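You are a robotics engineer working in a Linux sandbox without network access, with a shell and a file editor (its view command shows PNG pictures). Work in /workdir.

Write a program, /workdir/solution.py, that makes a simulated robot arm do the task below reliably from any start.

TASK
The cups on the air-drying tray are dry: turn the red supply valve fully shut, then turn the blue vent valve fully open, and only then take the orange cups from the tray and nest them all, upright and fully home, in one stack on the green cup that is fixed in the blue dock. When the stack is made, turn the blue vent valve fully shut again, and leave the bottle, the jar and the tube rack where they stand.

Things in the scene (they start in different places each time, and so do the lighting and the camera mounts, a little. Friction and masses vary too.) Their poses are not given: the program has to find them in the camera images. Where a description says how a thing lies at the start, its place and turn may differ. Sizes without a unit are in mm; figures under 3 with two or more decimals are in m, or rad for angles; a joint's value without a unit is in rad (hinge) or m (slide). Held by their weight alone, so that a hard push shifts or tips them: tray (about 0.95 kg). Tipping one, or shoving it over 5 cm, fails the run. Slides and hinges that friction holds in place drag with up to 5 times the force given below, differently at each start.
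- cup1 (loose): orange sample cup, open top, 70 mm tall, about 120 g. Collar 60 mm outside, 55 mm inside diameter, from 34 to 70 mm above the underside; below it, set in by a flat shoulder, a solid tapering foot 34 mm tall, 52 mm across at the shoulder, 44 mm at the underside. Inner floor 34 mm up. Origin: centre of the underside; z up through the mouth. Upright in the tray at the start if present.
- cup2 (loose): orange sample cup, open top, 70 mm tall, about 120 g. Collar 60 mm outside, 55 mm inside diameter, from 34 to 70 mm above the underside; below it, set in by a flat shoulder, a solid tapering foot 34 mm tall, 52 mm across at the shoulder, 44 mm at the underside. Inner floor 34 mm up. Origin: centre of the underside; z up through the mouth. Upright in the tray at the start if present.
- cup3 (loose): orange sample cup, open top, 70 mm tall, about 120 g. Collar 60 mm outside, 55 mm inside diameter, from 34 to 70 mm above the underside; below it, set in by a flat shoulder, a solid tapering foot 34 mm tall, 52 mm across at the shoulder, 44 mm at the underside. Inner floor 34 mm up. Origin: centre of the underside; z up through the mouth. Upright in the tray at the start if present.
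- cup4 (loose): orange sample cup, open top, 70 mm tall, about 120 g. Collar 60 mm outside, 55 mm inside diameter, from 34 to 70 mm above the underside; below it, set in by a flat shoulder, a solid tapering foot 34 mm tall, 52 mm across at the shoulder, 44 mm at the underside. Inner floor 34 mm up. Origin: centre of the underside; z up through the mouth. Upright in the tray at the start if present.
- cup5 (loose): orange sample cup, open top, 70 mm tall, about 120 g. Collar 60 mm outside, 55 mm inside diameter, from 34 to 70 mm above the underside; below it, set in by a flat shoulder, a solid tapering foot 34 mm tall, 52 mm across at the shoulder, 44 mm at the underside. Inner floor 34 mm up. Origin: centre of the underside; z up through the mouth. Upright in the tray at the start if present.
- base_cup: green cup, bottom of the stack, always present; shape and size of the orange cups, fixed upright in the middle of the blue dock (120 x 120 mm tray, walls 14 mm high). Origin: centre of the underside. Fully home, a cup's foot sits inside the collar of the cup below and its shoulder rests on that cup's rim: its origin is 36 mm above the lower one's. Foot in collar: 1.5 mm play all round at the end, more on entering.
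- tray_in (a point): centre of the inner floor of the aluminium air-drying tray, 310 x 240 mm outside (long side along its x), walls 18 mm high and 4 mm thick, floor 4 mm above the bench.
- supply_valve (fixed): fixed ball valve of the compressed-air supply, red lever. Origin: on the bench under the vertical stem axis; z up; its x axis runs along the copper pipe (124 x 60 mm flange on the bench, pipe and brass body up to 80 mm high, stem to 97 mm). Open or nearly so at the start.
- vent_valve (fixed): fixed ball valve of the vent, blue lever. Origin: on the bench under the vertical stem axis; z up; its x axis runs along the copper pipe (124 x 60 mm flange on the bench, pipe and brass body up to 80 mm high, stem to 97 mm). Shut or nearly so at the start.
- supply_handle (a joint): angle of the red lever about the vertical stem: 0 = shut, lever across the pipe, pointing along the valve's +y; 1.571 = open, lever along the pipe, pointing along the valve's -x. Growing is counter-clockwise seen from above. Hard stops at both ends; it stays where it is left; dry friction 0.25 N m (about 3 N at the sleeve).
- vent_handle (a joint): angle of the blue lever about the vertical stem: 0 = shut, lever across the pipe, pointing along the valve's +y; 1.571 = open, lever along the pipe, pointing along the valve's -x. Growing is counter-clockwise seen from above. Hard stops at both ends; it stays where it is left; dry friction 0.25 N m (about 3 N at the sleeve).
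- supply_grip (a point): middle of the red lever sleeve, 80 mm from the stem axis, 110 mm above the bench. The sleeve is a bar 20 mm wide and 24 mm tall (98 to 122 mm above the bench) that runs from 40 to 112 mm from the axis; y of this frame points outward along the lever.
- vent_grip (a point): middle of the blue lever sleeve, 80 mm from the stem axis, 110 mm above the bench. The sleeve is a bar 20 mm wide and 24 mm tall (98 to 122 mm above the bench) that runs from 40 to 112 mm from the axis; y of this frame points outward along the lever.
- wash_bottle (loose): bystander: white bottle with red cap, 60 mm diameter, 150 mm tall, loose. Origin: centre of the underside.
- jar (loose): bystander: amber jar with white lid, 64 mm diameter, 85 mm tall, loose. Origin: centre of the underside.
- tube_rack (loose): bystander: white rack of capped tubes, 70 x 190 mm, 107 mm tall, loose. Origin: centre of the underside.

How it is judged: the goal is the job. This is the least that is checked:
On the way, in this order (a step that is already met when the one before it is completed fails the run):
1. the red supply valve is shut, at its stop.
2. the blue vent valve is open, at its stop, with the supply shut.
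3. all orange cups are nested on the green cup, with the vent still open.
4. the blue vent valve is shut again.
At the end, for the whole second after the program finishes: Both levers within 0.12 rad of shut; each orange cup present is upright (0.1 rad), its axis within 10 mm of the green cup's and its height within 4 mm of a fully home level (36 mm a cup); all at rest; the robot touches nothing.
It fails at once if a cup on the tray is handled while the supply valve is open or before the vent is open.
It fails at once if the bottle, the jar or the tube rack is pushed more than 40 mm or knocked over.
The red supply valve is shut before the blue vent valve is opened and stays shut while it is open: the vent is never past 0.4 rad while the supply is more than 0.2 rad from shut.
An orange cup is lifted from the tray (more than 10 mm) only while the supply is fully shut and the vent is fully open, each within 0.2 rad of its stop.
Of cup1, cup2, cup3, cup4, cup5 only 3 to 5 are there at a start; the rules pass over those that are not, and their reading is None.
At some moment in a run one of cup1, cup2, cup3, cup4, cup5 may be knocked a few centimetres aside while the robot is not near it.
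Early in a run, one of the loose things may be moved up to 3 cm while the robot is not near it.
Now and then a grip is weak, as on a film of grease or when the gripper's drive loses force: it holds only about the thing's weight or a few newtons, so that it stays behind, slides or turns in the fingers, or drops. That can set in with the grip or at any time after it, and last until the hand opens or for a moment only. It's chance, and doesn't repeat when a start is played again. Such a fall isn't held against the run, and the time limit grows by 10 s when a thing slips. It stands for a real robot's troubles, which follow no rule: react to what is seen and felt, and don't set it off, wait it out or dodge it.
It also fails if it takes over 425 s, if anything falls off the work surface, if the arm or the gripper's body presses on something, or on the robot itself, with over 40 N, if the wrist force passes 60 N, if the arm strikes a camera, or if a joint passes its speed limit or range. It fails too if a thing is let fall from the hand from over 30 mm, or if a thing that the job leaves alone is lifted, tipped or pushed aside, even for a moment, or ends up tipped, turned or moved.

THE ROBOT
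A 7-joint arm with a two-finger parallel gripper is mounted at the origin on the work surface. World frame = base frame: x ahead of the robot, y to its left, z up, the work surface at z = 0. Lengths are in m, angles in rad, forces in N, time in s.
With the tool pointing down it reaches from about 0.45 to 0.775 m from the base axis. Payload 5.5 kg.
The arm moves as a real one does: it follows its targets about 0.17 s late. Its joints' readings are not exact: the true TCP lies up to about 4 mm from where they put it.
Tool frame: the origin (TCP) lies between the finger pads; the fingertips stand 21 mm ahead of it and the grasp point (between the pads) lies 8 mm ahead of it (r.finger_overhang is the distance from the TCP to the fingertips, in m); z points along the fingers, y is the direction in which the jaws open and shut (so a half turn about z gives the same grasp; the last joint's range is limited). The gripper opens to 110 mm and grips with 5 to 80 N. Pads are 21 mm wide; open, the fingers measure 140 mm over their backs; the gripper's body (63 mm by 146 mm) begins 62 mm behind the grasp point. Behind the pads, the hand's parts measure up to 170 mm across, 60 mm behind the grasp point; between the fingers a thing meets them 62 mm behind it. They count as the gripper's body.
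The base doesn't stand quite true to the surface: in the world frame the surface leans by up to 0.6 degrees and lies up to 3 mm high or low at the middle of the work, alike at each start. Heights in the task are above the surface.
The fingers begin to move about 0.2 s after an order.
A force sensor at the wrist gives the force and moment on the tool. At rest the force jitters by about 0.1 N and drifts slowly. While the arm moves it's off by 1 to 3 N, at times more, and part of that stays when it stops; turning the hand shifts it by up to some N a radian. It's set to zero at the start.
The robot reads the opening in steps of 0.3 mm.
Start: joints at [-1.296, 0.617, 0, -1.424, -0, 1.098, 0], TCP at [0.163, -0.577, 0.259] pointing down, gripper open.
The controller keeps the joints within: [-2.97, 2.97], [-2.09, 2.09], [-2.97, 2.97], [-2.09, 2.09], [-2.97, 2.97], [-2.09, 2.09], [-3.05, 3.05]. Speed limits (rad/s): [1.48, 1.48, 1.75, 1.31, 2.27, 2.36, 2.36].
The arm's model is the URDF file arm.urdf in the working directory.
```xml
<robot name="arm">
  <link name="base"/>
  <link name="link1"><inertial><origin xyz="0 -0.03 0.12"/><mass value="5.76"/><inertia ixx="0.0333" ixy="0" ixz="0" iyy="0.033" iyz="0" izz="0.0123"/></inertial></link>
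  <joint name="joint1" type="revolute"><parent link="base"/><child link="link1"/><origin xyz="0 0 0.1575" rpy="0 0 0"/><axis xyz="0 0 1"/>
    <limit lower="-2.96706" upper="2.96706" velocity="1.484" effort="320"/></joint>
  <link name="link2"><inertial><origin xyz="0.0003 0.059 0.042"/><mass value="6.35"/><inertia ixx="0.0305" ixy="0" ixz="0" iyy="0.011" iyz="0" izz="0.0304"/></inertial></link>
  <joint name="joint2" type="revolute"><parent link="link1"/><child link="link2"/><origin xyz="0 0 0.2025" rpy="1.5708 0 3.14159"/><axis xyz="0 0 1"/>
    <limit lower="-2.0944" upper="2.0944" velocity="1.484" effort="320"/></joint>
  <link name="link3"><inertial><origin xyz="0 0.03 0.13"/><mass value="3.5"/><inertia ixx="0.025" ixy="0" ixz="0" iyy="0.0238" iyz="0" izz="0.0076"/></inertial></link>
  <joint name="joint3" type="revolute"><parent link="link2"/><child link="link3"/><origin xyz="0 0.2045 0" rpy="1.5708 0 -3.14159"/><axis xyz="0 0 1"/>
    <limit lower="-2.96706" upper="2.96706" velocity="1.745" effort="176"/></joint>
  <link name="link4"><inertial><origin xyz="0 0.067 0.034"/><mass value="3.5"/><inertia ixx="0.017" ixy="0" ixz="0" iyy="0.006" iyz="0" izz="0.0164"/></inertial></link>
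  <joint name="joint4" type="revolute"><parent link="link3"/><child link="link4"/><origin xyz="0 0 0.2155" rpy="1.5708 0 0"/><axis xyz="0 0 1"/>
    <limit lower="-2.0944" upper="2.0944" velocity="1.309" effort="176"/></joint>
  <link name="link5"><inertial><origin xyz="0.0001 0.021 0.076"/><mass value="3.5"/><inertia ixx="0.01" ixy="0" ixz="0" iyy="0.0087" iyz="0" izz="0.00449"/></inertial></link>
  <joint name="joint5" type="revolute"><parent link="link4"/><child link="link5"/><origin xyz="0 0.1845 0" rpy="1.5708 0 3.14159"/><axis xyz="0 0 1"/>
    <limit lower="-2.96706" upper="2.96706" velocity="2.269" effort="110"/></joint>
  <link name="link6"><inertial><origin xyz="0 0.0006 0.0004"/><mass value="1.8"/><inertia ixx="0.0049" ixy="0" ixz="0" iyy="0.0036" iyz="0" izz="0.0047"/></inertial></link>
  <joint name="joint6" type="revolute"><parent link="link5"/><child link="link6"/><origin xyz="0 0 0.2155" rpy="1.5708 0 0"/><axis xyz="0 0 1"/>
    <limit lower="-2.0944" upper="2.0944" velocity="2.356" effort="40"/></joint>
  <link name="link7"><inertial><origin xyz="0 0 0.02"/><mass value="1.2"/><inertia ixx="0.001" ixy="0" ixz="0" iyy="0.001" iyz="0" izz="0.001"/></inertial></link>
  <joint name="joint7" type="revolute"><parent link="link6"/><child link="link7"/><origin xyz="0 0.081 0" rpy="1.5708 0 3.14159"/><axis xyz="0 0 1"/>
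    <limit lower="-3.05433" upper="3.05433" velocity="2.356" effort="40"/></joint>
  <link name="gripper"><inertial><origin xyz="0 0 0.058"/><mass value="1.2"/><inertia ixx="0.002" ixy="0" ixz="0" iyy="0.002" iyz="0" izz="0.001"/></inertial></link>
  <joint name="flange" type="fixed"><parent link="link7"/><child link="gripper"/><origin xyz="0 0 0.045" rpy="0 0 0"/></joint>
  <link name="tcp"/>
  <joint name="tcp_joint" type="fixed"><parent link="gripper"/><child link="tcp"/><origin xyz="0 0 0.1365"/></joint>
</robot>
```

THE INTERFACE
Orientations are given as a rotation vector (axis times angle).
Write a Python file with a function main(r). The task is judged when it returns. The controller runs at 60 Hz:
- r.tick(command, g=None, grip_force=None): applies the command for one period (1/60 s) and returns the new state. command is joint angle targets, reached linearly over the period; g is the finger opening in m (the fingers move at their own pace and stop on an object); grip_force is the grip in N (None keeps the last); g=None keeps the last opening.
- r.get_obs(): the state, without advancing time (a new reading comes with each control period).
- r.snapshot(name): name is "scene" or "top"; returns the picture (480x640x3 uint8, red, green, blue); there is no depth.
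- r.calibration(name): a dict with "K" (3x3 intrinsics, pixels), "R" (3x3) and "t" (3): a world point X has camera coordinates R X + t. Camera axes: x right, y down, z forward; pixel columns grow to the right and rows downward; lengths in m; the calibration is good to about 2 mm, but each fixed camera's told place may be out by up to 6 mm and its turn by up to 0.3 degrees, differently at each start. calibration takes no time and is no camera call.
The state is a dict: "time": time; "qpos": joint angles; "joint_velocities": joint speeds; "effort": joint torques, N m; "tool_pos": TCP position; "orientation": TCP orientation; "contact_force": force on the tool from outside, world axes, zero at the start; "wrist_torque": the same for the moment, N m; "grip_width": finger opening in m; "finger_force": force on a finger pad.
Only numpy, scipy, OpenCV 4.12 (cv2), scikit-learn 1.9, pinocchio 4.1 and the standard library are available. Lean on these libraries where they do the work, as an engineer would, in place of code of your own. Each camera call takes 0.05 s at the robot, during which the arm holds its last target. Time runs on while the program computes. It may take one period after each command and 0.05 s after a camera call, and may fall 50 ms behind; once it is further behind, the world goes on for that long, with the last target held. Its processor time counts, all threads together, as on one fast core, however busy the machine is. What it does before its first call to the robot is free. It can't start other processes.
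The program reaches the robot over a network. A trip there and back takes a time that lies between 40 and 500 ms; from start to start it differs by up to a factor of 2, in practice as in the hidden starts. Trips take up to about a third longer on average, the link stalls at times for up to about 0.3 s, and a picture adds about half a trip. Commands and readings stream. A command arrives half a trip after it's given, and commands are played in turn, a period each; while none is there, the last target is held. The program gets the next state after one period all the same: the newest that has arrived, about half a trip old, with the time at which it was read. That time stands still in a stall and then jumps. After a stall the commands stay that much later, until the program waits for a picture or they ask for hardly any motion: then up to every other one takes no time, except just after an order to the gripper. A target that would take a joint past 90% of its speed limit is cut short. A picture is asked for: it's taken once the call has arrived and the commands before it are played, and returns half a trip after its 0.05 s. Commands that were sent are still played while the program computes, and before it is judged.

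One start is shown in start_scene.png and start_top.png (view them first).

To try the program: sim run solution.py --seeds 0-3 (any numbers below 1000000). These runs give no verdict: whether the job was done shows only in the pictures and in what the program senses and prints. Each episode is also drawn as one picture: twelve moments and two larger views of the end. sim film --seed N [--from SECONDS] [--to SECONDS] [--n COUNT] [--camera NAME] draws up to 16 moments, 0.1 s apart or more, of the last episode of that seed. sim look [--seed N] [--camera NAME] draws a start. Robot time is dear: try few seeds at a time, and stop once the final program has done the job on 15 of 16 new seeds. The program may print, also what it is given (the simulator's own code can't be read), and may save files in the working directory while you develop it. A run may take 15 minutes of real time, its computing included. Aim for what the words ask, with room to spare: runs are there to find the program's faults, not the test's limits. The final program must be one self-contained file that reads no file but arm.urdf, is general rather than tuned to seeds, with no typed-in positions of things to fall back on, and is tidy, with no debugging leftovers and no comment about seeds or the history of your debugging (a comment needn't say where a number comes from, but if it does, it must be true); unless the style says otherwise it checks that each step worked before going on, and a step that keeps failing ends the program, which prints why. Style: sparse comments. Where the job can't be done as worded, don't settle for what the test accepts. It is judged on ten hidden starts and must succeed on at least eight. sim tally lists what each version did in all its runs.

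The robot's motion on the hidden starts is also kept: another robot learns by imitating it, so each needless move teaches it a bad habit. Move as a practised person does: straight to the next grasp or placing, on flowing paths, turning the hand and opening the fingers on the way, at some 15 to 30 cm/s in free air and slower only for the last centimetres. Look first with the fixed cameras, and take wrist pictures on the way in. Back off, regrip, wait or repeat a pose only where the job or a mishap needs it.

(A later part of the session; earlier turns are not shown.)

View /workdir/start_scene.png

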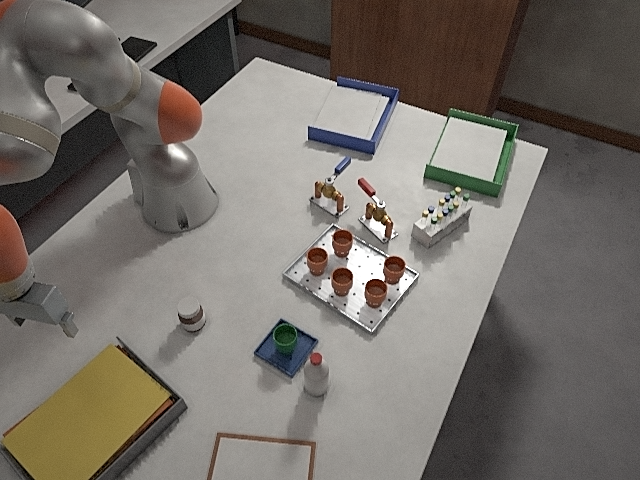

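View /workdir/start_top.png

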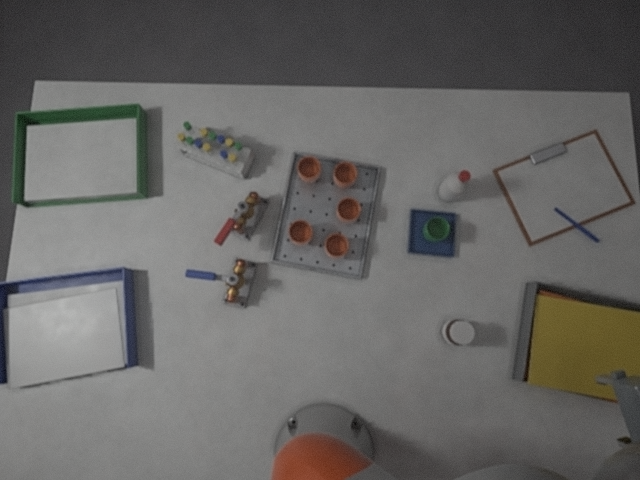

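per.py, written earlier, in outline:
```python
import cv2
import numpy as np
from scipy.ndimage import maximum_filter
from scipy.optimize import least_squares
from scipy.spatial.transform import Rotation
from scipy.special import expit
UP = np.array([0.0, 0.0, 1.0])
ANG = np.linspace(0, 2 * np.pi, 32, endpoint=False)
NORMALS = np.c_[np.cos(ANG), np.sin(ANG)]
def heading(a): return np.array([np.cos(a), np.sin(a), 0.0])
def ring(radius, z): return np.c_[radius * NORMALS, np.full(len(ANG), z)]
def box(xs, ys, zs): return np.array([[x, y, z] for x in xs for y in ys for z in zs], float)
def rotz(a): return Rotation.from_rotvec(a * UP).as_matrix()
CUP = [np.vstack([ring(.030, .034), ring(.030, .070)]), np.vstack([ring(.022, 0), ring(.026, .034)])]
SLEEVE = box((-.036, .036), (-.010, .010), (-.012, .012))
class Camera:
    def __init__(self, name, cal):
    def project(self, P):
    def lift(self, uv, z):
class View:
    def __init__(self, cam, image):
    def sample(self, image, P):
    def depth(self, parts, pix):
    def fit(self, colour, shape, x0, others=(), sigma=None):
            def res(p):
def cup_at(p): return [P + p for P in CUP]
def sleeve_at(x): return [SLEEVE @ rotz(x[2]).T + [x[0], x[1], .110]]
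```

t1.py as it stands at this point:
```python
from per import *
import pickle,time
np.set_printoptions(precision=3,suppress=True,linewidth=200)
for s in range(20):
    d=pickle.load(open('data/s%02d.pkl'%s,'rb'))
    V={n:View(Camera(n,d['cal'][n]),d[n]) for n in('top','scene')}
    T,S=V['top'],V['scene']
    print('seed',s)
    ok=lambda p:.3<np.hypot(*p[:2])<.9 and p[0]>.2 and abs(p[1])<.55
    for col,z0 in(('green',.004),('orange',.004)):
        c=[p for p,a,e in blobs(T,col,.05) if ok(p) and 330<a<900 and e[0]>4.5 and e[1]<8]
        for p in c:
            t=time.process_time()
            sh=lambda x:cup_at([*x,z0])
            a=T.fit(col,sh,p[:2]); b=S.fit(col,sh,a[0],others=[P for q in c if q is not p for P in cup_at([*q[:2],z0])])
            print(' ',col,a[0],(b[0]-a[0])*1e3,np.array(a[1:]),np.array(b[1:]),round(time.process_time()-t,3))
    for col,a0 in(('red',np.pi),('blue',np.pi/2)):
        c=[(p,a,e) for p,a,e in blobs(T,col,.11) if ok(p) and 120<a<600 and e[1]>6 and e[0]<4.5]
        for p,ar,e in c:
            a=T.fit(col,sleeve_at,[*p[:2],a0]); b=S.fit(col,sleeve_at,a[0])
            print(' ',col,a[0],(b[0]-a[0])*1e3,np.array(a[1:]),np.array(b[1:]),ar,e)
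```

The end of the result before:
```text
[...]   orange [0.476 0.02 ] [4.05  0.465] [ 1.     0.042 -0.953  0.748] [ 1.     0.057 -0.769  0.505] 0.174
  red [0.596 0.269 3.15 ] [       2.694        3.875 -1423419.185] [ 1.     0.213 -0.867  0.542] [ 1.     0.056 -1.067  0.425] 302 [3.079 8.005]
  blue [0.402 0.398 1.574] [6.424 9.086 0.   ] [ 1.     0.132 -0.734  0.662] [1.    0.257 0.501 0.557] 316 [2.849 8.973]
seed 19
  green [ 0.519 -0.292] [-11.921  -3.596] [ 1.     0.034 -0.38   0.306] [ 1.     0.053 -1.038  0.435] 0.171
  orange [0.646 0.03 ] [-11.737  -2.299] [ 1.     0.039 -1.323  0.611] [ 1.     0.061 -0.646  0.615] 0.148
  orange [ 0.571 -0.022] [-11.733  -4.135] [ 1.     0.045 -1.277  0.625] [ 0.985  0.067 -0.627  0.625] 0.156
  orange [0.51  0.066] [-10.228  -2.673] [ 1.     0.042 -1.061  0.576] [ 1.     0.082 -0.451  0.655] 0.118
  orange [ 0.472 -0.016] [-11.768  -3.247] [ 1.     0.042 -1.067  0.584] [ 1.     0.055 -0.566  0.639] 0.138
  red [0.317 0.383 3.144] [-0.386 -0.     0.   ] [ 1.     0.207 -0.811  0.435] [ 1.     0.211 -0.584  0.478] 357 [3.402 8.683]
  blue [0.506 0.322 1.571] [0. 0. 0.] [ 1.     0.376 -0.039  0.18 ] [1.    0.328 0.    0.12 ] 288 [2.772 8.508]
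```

```bash
cd /workdir; cat > per.py <<'E'
import cv2
import numpy as np
from scipy.optimize import least_squares
from scipy.spatial.transform import Rotation
from scipy.special import expit

UP = np.array([0.0, 0.0, 1.0])
TURN = np.linspace(0, 2 * np.pi, 24, endpoint=False)
POW=1
def heading(a): return np.array([np.cos(a), np.sin(a), 0.0])
def ring(radius, z): return np.c_[radius * np.cos(TURN), radius * np.sin(TURN), np.full(len(TURN), z)]
def box(xs, ys, zs): return np.array([[x, y, z] for x in xs for y in ys for z in zs], float)
def rotz(a):
    c, s = np.cos(a), np.sin(a)
    return np.array([[c, -s, 0], [s, c, 0], [0, 0, 1]])
def wrap(a, period=2 * np.pi): return (a + period / 2) % period - period / 2
def bench(p): return 0.0
CUP = [np.vstack([ring(.030, .034), ring(.030, .070)]), np.vstack([ring(.022, 0), ring(.026, .034)])]
SLEEVE = box((.040, .112), (-.010, .010), (.098, .122))
def pipe(L=.047,r=.010,h=.058,R=.021,n=.014,nl=.036):
    along = lambda rad,x: ring(rad,x)[::2,[2,0,1]]+h*UP
    return [np.vstack([ring(r,.006)[::2],ring(r,h+.005)[::2]])+[s*L,0,0] for s in(-1,1)]+[np.vstack([along(n,-nl),along(n,nl),along(r,-L),along(r,L)]),np.vstack([along(R,0),along(.7*R,.7*R),along(.7*R,-.7*R)])]
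PIPE=pipe()

class Camera:
    def __init__(self, cal):
        self.K, self.R, self.t = (np.array(cal[k], float) for k in 'KRt')
    def project(self, P):
        p = (P @ self.R.T + self.t) @ self.K.T
        return p[..., :2] / p[..., 2:]
    def lift(self, uv, z):
        eye = -self.R.T @ self.t
        ray = self.R.T @ np.linalg.solve(self.K, [*uv, 1.0])
        return eye + ray * (z - eye[2]) / ray[2]

class View:
    def __init__(self, cam, image):
        self.cam = cam
        im = image.astype(np.float32)
        im /= np.median(im[150:400:4, 200:450:4].reshape(-1, 3), axis=0)
        r, g, b = cv2.split(im)
        s = ((r + g + b) / 3 + .15)**POW
        self.maps = dict(orange=np.minimum(r - b, 2*(r-g)) / s, red=(r - g - 2 * np.maximum(g - b, 0)) / s,
                         green=np.minimum(g - (r + b) / 2, 2*(g - r)) / s, blue=np.minimum(b - (r + g) / 2, 2*(b-g)) / s, metal=np.minimum(r-b,3*(g-b)) / s)
        self.seen = np.ones(image.shape[:2], np.float32)
        self.masks={}
    def mask(self, colour):
        if colour not in self.masks:
            m = self.maps[colour]
            level = np.maximum(cv2.dilate(cv2.GaussianBlur(m, (0, 0), 2), np.ones((13, 13))), .15)
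            self.masks[colour] = np.clip((m / level - .2) / .5, 0, 1).astype(np.float32)
        return self.masks[colour]
    def sample(self, image, P):
        uv = np.rint(self.cam.project(P)).astype(int)
        return image[uv[..., 1].clip(0, 479), uv[..., 0].clip(0, 639)]
    def cover(self, colour, P):
        seen = self.sample(self.seen, P)
        return (self.sample(self.mask(colour), P) * seen).sum(-1) / np.maximum(seen.sum(-1), .3 * P.shape[-2])
    def depth(self, parts, pix):
        out = np.full(len(pix), np.inf)
        for P in parts:
            uv = self.cam.project(P)
            hull = uv[cv2.convexHull(uv.astype(np.float32), returnPoints=False)[:, 0]]
            e = np.roll(hull, -1, 0) - hull
            n = np.c_[e[:, 1], -e[:, 0]] / (np.linalg.norm(e, axis=1, keepdims=True) + 1e-9)
            out = np.minimum(out, (n @ pix.T - (hull * n).sum(1)[:, None]).max(0))
        return out
    def band(self, colour, parts, others, margin):
        uv = self.cam.project(np.vstack(parts))
        lo = np.clip(uv.min(0) - margin, 0, (639, 479)).astype(int)
        hi = np.clip(uv.max(0) + margin + 1, 1, (640, 480)).astype(int)
        u, v = (a.ravel() for a in np.meshgrid(np.arange(lo[0], hi[0]), np.arange(lo[1], hi[1])))
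        pix = np.c_[u, v].astype(float)
        d = self.depth(parts, pix)
        free = (self.seen[v, u] > .5) & (self.depth(others, pix) > 1)
        m = self.maps[colour][v, u]
        inside = m[free & (d < -.5)]
        level = max(np.percentile(inside, 60), .1) if len(inside) else 1
        keep = free & (np.abs(d) < margin+1)
        return pix[keep], np.clip((m[keep] / level - .15) / .6, 0, 1), keep.sum() / max((np.abs(d) < margin+1).sum(), 1)
    def fit(self, shape, x0, scale, others=()):
        x0, scale = np.array(x0, float), np.array(scale, float)
        p = np.zeros(len(x0) + 1)
        for margin in (4, 2):
            bands = {c: self.band(c, parts, others, margin) for c, parts in shape(x0 + scale * p[1:]).items()}
            def residual(p):
                model = shape(x0 + scale * p[1:])
                return np.concatenate([expit((p[0] - .5 - self.depth(model[c], pix)) / .5) - m for c, (pix, m, _) in bands.items()] + [[2*p[0]], .2 * p[1:]])
            sol = least_squares(residual, p, method='lm', max_nfev=6, ftol=3e-3, x_scale=1.)
            p = sol.x
        return x0 + scale * p[1:], np.abs(sol.fun).mean(), min(b[2] for b in bands.values()), p[0]-.5

def cup_at(p): return [P + p for P in CUP]
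def valve_at(colour, x):
    o = np.array([x[0], x[1], bench(x)])
    return {'metal': [P @ rotz(x[2]).T + o for P in PIPE], colour: [SLEEVE @ rotz(x[3]).T + o]}
def grid(step):
    g = np.stack(np.meshgrid(np.arange(.15, .9, step), np.arange(-.6, .6, step), [0.]), -1).reshape(-1, 3)
    g = g[(np.hypot(g[:, 0], g[:, 1]) > .3) & (np.hypot(g[:, 0], g[:, 1]) < .85)]
    return g
def peaks(points, score, least, apart):
    found = []
    score = score.copy()
    while len(score) and score.max() > least:
        found.append(score.argmax())
        score[np.linalg.norm(points - points[found[-1]], axis=1) < apart] = -np.inf
    return found
CUP_IN = np.vstack([ring(.024, .066)[::2], ring(.012, .05)[::4], ring(.017,.015)[::3]])
def find_cups(view, colour):
    g = grid(.004) + .004 * UP
    g = g[view.sample(view.mask(colour), g + .05 * UP) > .5][:, None]
    inside = view.cover(colour, g + CUP_IN)
    score = np.where(inside > .75, inside - view.cover(colour, g + ring(.043, .045)), 0)
    i=peaks(g[:, 0], score, .4, .052)
    return g[i, 0], score[i]
PIPE_IN = np.array([[x, 0, .058] for x in np.linspace(-.048, .048, 9)] + [[x, 0, z] for x in (-.047, .047) for z in (.015, .03, .045)])
PIPE_OUT = np.vstack([box(np.linspace(-.05, .05, 5), (-.04, .04), [.058]), box((-.075, .075), [0], [.058])])
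def find_valves(views):
    g = grid(.004)
    g = g[np.all([v.cover('metal', g[:, None] + PIPE_IN[2:7]*[.5,1,1]) > .3 for v in views], 0)][:, None]
    yaws = np.arange(0, np.pi, np.pi / 24)
    score = np.array([np.mean([v.cover('metal', g + PIPE_IN @ rotz(a).T) - v.cover('metal', g + PIPE_OUT @ rotz(a).T) for v in views], 0) for a in yaws])
    i = peaks(g[:, 0], score.max(0), .2, .08)[:4]
    return [(g[k, 0], yaws[score[:, k].argmax()], score[:,k].max()) for k in i]
LEVER_IN = box(np.linspace(.046, .106, 7), (-.005, .005), [.112])
LEVER_OUT = box(np.linspace(.046, .106, 7), (-.022, .022), [.112])
def lever_angle(views, colour, stem):
    angles = np.arange(-np.pi, np.pi, .02)
    turned = Rotation.from_rotvec(angles[:, None] * UP).as_matrix().transpose(0, 2, 1)
    score = np.mean([v.cover(colour, stem + LEVER_IN @ turned) - .5 * v.cover(colour, stem + LEVER_OUT @ turned) for v in views], 0)
    return angles[score.argmax()], score.max()
E
cat > t1.py <<'E'
from per import *
import per,sys
per.POW=float(sys.argv[1])
import pickle,time
np.set_printoptions(precision=3,suppress=True,linewidth=200)
allr=[];ov=[];ang=[]
for s in range(20):
    d=pickle.load(open('data/s%02d.pkl'%s,'rb'))
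    V={n:View(Camera(d['cal'][n]),d[n]) for n in('top','scene')}
    T,S=V['top'],V['scene']
    t=time.process_time()
    D=[]
    out='seed %d'%s
    for col,z0 in(('green',.004),('orange',.004)):
        c,sc=find_cups(T,col); out+=' %s %s'%(col,sc)
        for i,p in enumerate(c):
            sh=lambda x:{col:cup_at([*x,z0])}
            oth=[P for j,q in enumerate(c) if j!=i for P in cup_at(q)]
            a=T.fit(sh,p[:2],[.003]*2,oth); b=S.fit(sh,a[0],[.003]*2,oth)
            D.append([*a[0],*(b[0]-a[0]),col=='green',s,a[1],b[1],a[3],b[3]])
    D=np.array(D); m=np.median(D[:,2:4],0); S.cam.t=S.cam.t+S.cam.R@[*m,0]
    allr+=list(D)
    vs=find_valves([T,S]); out+=' t %.2f'%(time.process_time()-t)
    print(out,[round(v[2],2) for v in vs])
    for col,off in(('red',np.pi),('blue',np.pi/2)):
        L=[lever_angle([T,S],col,v[0]) for v in vs[:2]]; k=np.argmax([l[1] for l in L])
        x0=[*vs[k][0][:2],L[k][0]-off+wrap(vs[k][1]-L[k][0]+off,np.pi),L[k][0]]
        sh=lambda x:valve_at(col,x)
        oth=[P for j,v in enumerate(vs[:2]) if j!=k for P in valve_at(col,[*v[0][:2],v[1],0])['metal']]
        a=T.fit(sh,x0,[.003,.003,.05,.05],oth); b=S.fit(sh,a[0],[.003,.003,.05,.05],oth)
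        ang.append(b[0]-a[0]); allr.append([*a[0][:2],*(b[0][:2]-a[0][:2]+m),2,s,a[1],b[1],a[3],b[3]])
        if len(sys.argv)>2:print('  ',col,np.array(L)[:,1],a[0],b[0]-a[0],np.array(a[1:]),np.array(b[1:]),'joint %.3f %.3f'%tuple(wrap(q[0][3]-q[0][2]-np.pi/2) for q in(a,b)))
        for v,n,q in((T,'top',a),(S,'scene',b)):
            c=v.cam.project(np.array([*q[0][:2],.07])).astype(int)-45
            im=cv2.resize(d[n][c[1]:c[1]+90,c[0]:c[0]+90],None,fx=4,fy=4,interpolation=cv2.INTER_CUBIC)
            for P in sum(sh(q[0]).values(),[]): cv2.polylines(im,[cv2.convexHull(((v.cam.project(P)-c+.5)*4).astype('i4'))],True,(0,255,0),1)
            ov.append(im)
A=np.array(allr); pickle.dump(A,open('A.pkl','wb'))
o=A[A[:,4]==0]; res=np.vstack([o[o[:,5]==s][:,2:4]-o[o[:,5]==s][:,2:4].mean(0) for s in range(20)])
print('scatter',res.std(0)*1e3,'mean',[A[A[:,4]==k].mean(0)[[2,3,6,7,8,9]]*[1e3,1e3,1,1,1,1] for k in(0,1,2)],'valve',np.mean(ang,0),np.std(ang,0))
ov=[ov[4*s+k] for s in(0,5,9,12,19) for k in range(4)]
cv2.imwrite('pics/z.png',np.vstack([np.hstack(ov[i*4:i*4+4]) for i in range(5)])[...,::-1])
E
export OMP_NUM_THREADS=1; python3 t1.py 0 | tail -1 & python3 t1.py .5 |tail -1 ; wait; python3 t1.py 1 v
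```

View /workdir/pics/z.png

```text
scatter [6.32  2.685] mean [array([-0.167,  1.185,  0.076,  0.089, -0.056,  0.052]), array([-1.084,  2.008,  0.058,  0.066, -0.379, -0.604]), array([-1.57 ,  4.437,  0.15 ,  0.127, -0.583, -0.093])] valve [-0.     0.002 -0.017  0.029] [0.002 0.004 0.023 0.029]
scatter [7.057 3.129] mean [array([0.349, 1.104, 0.078, 0.088, 0.384, 0.382]), array([-1.331,  2.214,  0.058,  0.064, -0.2  , -0.461]), array([-1.882,  5.084,  0.159,  0.133, -0.475, -0.025])] valve [-0.     0.003 -0.021  0.027] [0.002 0.004 0.023 0.027]
seed 0 green [1.] orange [1.    1.    0.965 0.464] t 1.01 [np.float32(0.89), np.float32(0.89), np.float32(0.65), np.float32(0.58)]
   red [0.142 0.954] [ 0.508  0.215 -6.067 -3.084] [-0.004  0.009 -0.023  0.061] [ 0.15   1.    -0.994] [ 0.104  1.    -0.214] joint 1.413 1.497
   blue [1.    0.065] [0.656 0.109 0.007 1.62 ] [0.001 0.004 0.008 0.016] [ 0.166  1.    -0.5  ] [ 0.104  1.    -0.349] joint 0.042 0.050
seed 1 green [0.961] orange [1.    0.967 0.959 0.913 0.448 0.433] t 1.23 [np.float32(0.95), np.float32(0.86), np.float32(0.72), np.float32(0.72)]
   red [1.    0.046] [ 0.653  0.128 -0.371  2.607] [ 0.002  0.004 -0.037  0.048] [ 0.13   1.    -0.904] [ 0.113  1.    -0.328] joint 1.407 1.492
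   blue [0.23  0.995] [0.448 0.289 0.353 1.952] [-0.001  0.003  0.006  0.014] [ 0.151  1.    -0.542] [0.142 1.    0.002] joint 0.028 0.036
seed 2 green [0.994] orange [1.    0.992 0.97  0.97  0.441] t 1.04 [np.float32(0.91), np.float32(0.78), np.float32(0.78), np.float32(0.62)]
   red [0.096 0.921] [ 0.663  0.218 -5.741 -2.848] [-0.006  0.004 -0.143  0.052] [ 0.22   1.    -0.601] [ 0.107  1.    -0.317] joint 1.322 1.517
   blue [1.    0.141] [0.572 0.344 0.076 1.696] [ 0.     0.001 -0.01   0.034] [ 0.131  1.    -0.702] [ 0.109  1.    -0.209] joint 0.049 0.093
seed 3 green [0.999] orange [0.997 0.996 0.995 0.966 0.445] t 1.17 [np.float32(0.94), np.float32(0.91), np.float32(0.64), np.float32(0.62)]
   red [0.989 0.173] [ 0.478  0.193 -0.153  2.823] [ 0.     0.001 -0.065  0.034] [ 0.15   1.    -0.995] [ 0.124  1.    -0.431] joint 1.405 1.505
   blue [0.015 0.96 ] [ 0.548  0.301 -0.019  1.645] [-0.    -0.003 -0.012  0.027] [ 0.12   1.    -0.771] [ 0.111  1.    -0.38 ] joint 0.092 0.131
seed 4 green [0.973] orange [0.996 0.982 0.969 0.935 0.876 0.411 0.408] t 1.43 [np.float32(0.94), np.float32(0.9), np.float32(0.72), np.float32(0.64)]
   red [1.    0.148] [ 0.46   0.317 -0.24   2.708] [-0.005  0.007 -0.031  0.03 ] [ 0.135  1.    -0.758] [ 0.116  1.    -0.243] joint 1.378 1.439
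   blue [0.148 0.968] [ 0.646  0.178 -0.009  1.613] [-0.     0.004  0.005  0.038] [ 0.123  1.    -0.675] [ 0.115  1.    -0.258] joint 0.052 0.085
seed 5 green [0.978] orange [0.99  0.971 0.959 0.489] t 1.12 [np.float32(0.88), np.float32(0.86), np.float32(0.57), np.float32(0.56)]
   red [0.926 0.134] [ 0.587  0.27  -6.117 -3.107] [-0.002  0.006 -0.037  0.064] [ 0.158  1.    -1.047] [ 0.123  1.    -0.524] joint 1.439 1.540
   blue [0.058 0.793] [0.372 0.324 0.267 1.855] [-0.002  0.    -0.018 -0.03 ] [ 0.133  1.    -0.644] [ 0.192  1.    -0.087] joint 0.017 0.004
seed 6 green [0.99] orange [1.    0.994 0.986 0.979 0.927] t 1.38 [np.float32(0.91), np.float32(0.9), np.float32(0.75), np.float32(0.66)]
   red [0.132 0.973] [ 0.577  0.278 -5.938 -2.935] [-0.001  0.006 -0.04   0.057] [ 0.158  1.    -0.905] [ 0.115  1.    -0.269] joint 1.432 1.528
   blue [0.96 0.  ] [ 0.365  0.237 -0.162  1.511] [ 0.001  0.002 -0.008  0.027] [ 0.136  1.    -0.539] [ 0.116  1.    -0.298] joint 0.102 0.137
seed 7 green [0.986] orange [1.    0.989 0.981 0.407] t 1.17 [np.float32(0.94), np.float32(0.91), np.float32(0.68), np.float32(0.63)]
   red [0.974 0.038] [ 0.388  0.31  -0.13   2.864] [ 0.002  0.007 -0.08   0.034] [ 0.148  1.    -0.848] [ 0.124  1.    -0.171] joint 1.423 1.537
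   blue [0.167 0.984] [ 0.623  0.119 -0.227  1.385] [ 0.003 -0.    -0.028  0.024] [ 0.132  1.    -0.713] [ 0.117  1.    -0.263] joint 0.041 0.094
seed 8 green [0.977] orange [1.    0.996 0.967 0.933 0.457 0.416] t 1.37 [np.float32(0.85), np.float32(0.83), np.float32(0.79), np.float32(0.66)]
   red [0.561 0.961] [ 0.547  0.215 -5.989 -3.026] [ 0.     0.001 -0.05   0.051] [ 0.174  1.    -0.974] [ 0.106  1.    -0.423] joint 1.392 1.493
   blue [0.946 0.053] [ 0.366  0.213 -0.299  1.359] [ 0.005 -0.003 -0.001  0.031] [ 0.133  1.    -0.484] [ 0.106  1.    -0.414] joint 0.088 0.120
seed 9 green [0.991] orange [0.999 0.991 0.977 0.965 0.468 0.424] t 1.22 [np.float32(0.92), np.float32(0.89), np.float32(0.77), np.float32(0.55)]
   red [0.249 0.975] [ 0.642  0.33  -5.933 -2.897] [-0.003  0.008  0.004  0.065] [ 0.15   1.    -1.085] [ 0.113  0.99  -0.384] joint 1.465 1.527
   blue [0.769 0.077] [ 0.454  0.358 -0.144  1.451] [-0.003  0.005  0.003 -0.039] [ 0.129  1.    -0.636] [0.205 1.    0.156] joint 0.024 -0.017
seed 10 green [0.998] orange [1.    0.998 0.986 0.961] t 1.12 [np.float32(0.93), np.float32(0.87), np.float32(0.61), np.float32(0.56)]
   red [1.    0.222] [ 0.455  0.276 -0.28   2.611] [-0.001  0.006 -0.043  0.054] [ 0.168  1.    -0.707] [ 0.116  1.    -0.438] joint 1.320 1.417
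   blue [0.028 1.   ] [0.619 0.245 0.514 2.128] [0.    0.002 0.012 0.015] [ 0.15   1.    -0.631] [ 0.106  1.    -0.334] joint 0.044 0.047
seed 11 green [0.974] orange [1.    0.99  0.967] t 1.10 [np.float32(0.88), np.float32(0.88), np.float32(0.75), np.float32(0.6)]
   red [0.204 0.971] [ 0.352  0.363 -5.82  -2.858] [-0.001  0.001 -0.007  0.027] [ 0.137  1.    -0.883] [ 0.108  1.    -0.518] joint 1.391 1.426
   blue [1.    0.342] [ 0.511  0.252 -0.354  1.246] [ 0.002 -0.001 -0.006  0.033] [ 0.142  1.    -0.477] [ 0.105  1.    -0.371] joint 0.030 0.069
seed 12 green [0.9] orange [0.999 0.98  0.955 0.947 0.919 0.415 0.406] t 1.51 [np.float32(0.84), np.float32(0.82), np.float32(0.75), np.float32(0.72)]
   red [0.931 0.791] [ 0.51   0.312 -5.741 -2.804] [-0.002  0.001 -0.013  0.064] [ 0.15   0.911 -0.824] [ 0.118  0.915 -0.183] joint 1.366 1.443
   blue [0.123 0.983] [0.354 0.274 0.306 1.966] [ 0.001 -0.001  0.008  0.012] [ 0.138  1.    -0.376] [0.155 1.    0.101] joint 0.089 0.094
seed 13 green [0.996] orange [0.998 0.988 0.978 0.977 0.482] t 1.29 [np.float32(0.95), np.float32(0.85), np.float32(0.74), np.float32(0.68)]
   red [0.989 0.106] [ 0.593  0.211 -0.214  2.781] [ 0.001  0.001 -0.015  0.043] [ 0.137  1.    -0.762] [ 0.104  1.    -0.426] joint 1.424 1.482
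   blue [0.036 0.995] [0.386 0.232 0.129 1.722] [ 0.002 -0.002 -0.004  0.023] [ 0.121  1.    -0.379] [ 0.1    1.    -0.284] joint 0.022 0.049
seed 14 green [0.968] orange [0.996 0.992 0.987 0.979 0.963] t 1.20 [np.float32(0.93), np.float32(0.89), np.float32(0.77), np.float32(0.65)]
   red [1.    0.107] [ 0.624  0.246 -0.244  2.727] [ 0.     0.004 -0.018  0.016] [ 0.135  1.    -0.678] [ 0.129  1.    -0.248] joint 1.400 1.434
   blue [0.082 0.982] [ 0.434  0.2   -0.481  1.105] [ 0.001  0.001 -0.001  0.031] [ 0.126  1.    -0.421] [ 0.128  1.    -0.3  ] joint 0.015 0.046
seed 15 green [0.991] orange [1.    0.999 0.998] t 0.98 [np.float32(0.9), np.float32(0.88), np.float32(0.65), np.float32(0.64)]
   red [0.063 0.989] [ 0.557  0.161 -0.114  2.855] [ 0.     0.004 -0.042  0.008] [ 0.14   1.    -0.709] [ 0.103  0.973 -0.111] joint 1.399 1.448
   blue [0.874 0.   ] [0.412 0.314 0.24  1.807] [ 0.     0.004 -0.01   0.01 ] [ 0.129  1.    -0.526] [0.181 1.    0.334] joint -0.003 0.017
seed 16 green [0.985] orange [1.    1.    1.    0.969] t 1.05 [np.float32(0.92), np.float32(0.91), np.float32(0.74), np.float32(0.67)]
   red [0.977 0.086] [0.648 0.238 0.042 3.054] [ 0.001  0.004 -0.025  0.042] [ 0.133  1.    -0.812] [ 0.132  1.    -0.095] joint 1.441 1.508
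   blue [0.015 0.968] [0.418 0.25  0.036 1.664] [ 0.003  0.003 -0.023  0.053] [ 0.171  1.    -0.289] [0.138 1.    0.093] joint 0.057 0.134
seed 17 green [0.993] orange [1.    1.    0.997 0.985 0.981 0.464] t 1.27 [np.float32(0.91), np.float32(0.78), np.float32(0.76), np.float32(0.64)]
   red [0.113 0.476] [ 0.613 -0.061 -0.847  2.43 ] [ 0.006 -0.012 -0.016 -0.049] [0.347 1.    1.545] [0.388 1.    1.083] joint 1.706 1.673
   blue [0.973 0.028] [ 0.589  0.203 -0.192  1.467] [ 0.002  0.002 -0.013  0.038] [ 0.18   1.    -0.523] [ 0.122  1.    -0.374] joint 0.087 0.139
seed 18 green [0.996] orange [1.   0.99 0.97 0.95] t 1.00 [np.float32(0.9), np.float32(0.87), np.float32(0.75), np.float32(0.64)]
   red [0.999 0.104] [ 0.669  0.248 -0.122  2.837] [0.002 0.003 0.005 0.017] [ 0.133  1.    -0.923] [ 0.124  1.    -0.486] joint 1.389 1.400
   blue [0.051 0.847] [0.414 0.322 0.13  1.721] [ 0.002  0.004 -0.005  0.015] [ 0.154  1.    -0.568] [0.193 1.    0.031] joint 0.020 0.040
seed 19 green [0.955] orange [1.    1.    0.999 0.985 0.451 0.419] t 1.03 [np.float32(0.88), np.float32(0.86), np.float32(0.7), np.float32(0.64)]
   red [0.898 0.136] [ 0.391  0.407 -5.818 -2.813] [-0.002  0.006 -0.017  0.023] [ 0.131  1.    -0.78 ] [ 0.123  1.    -0.318] joint 1.434 1.475
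   blue [0.359 1.   ] [0.55  0.261 0.584 2.208] [0.002 0.003 0.014 0.014] [ 0.137  1.    -0.522] [ 0.11   0.82  -0.117] joint 0.053 0.053
scatter [7.141 2.583] mean [array([ 0.425,  0.685,  0.081,  0.101, -0.149,  0.011]), array([-0.821,  1.796,  0.067,  0.082, -0.53 , -0.728]), array([-1.415,  4.229,  0.15 ,  0.131, -0.639, -0.209])] valve [ 0.     0.002 -0.019  0.028] [0.002 0.004 0.029 0.025]
```

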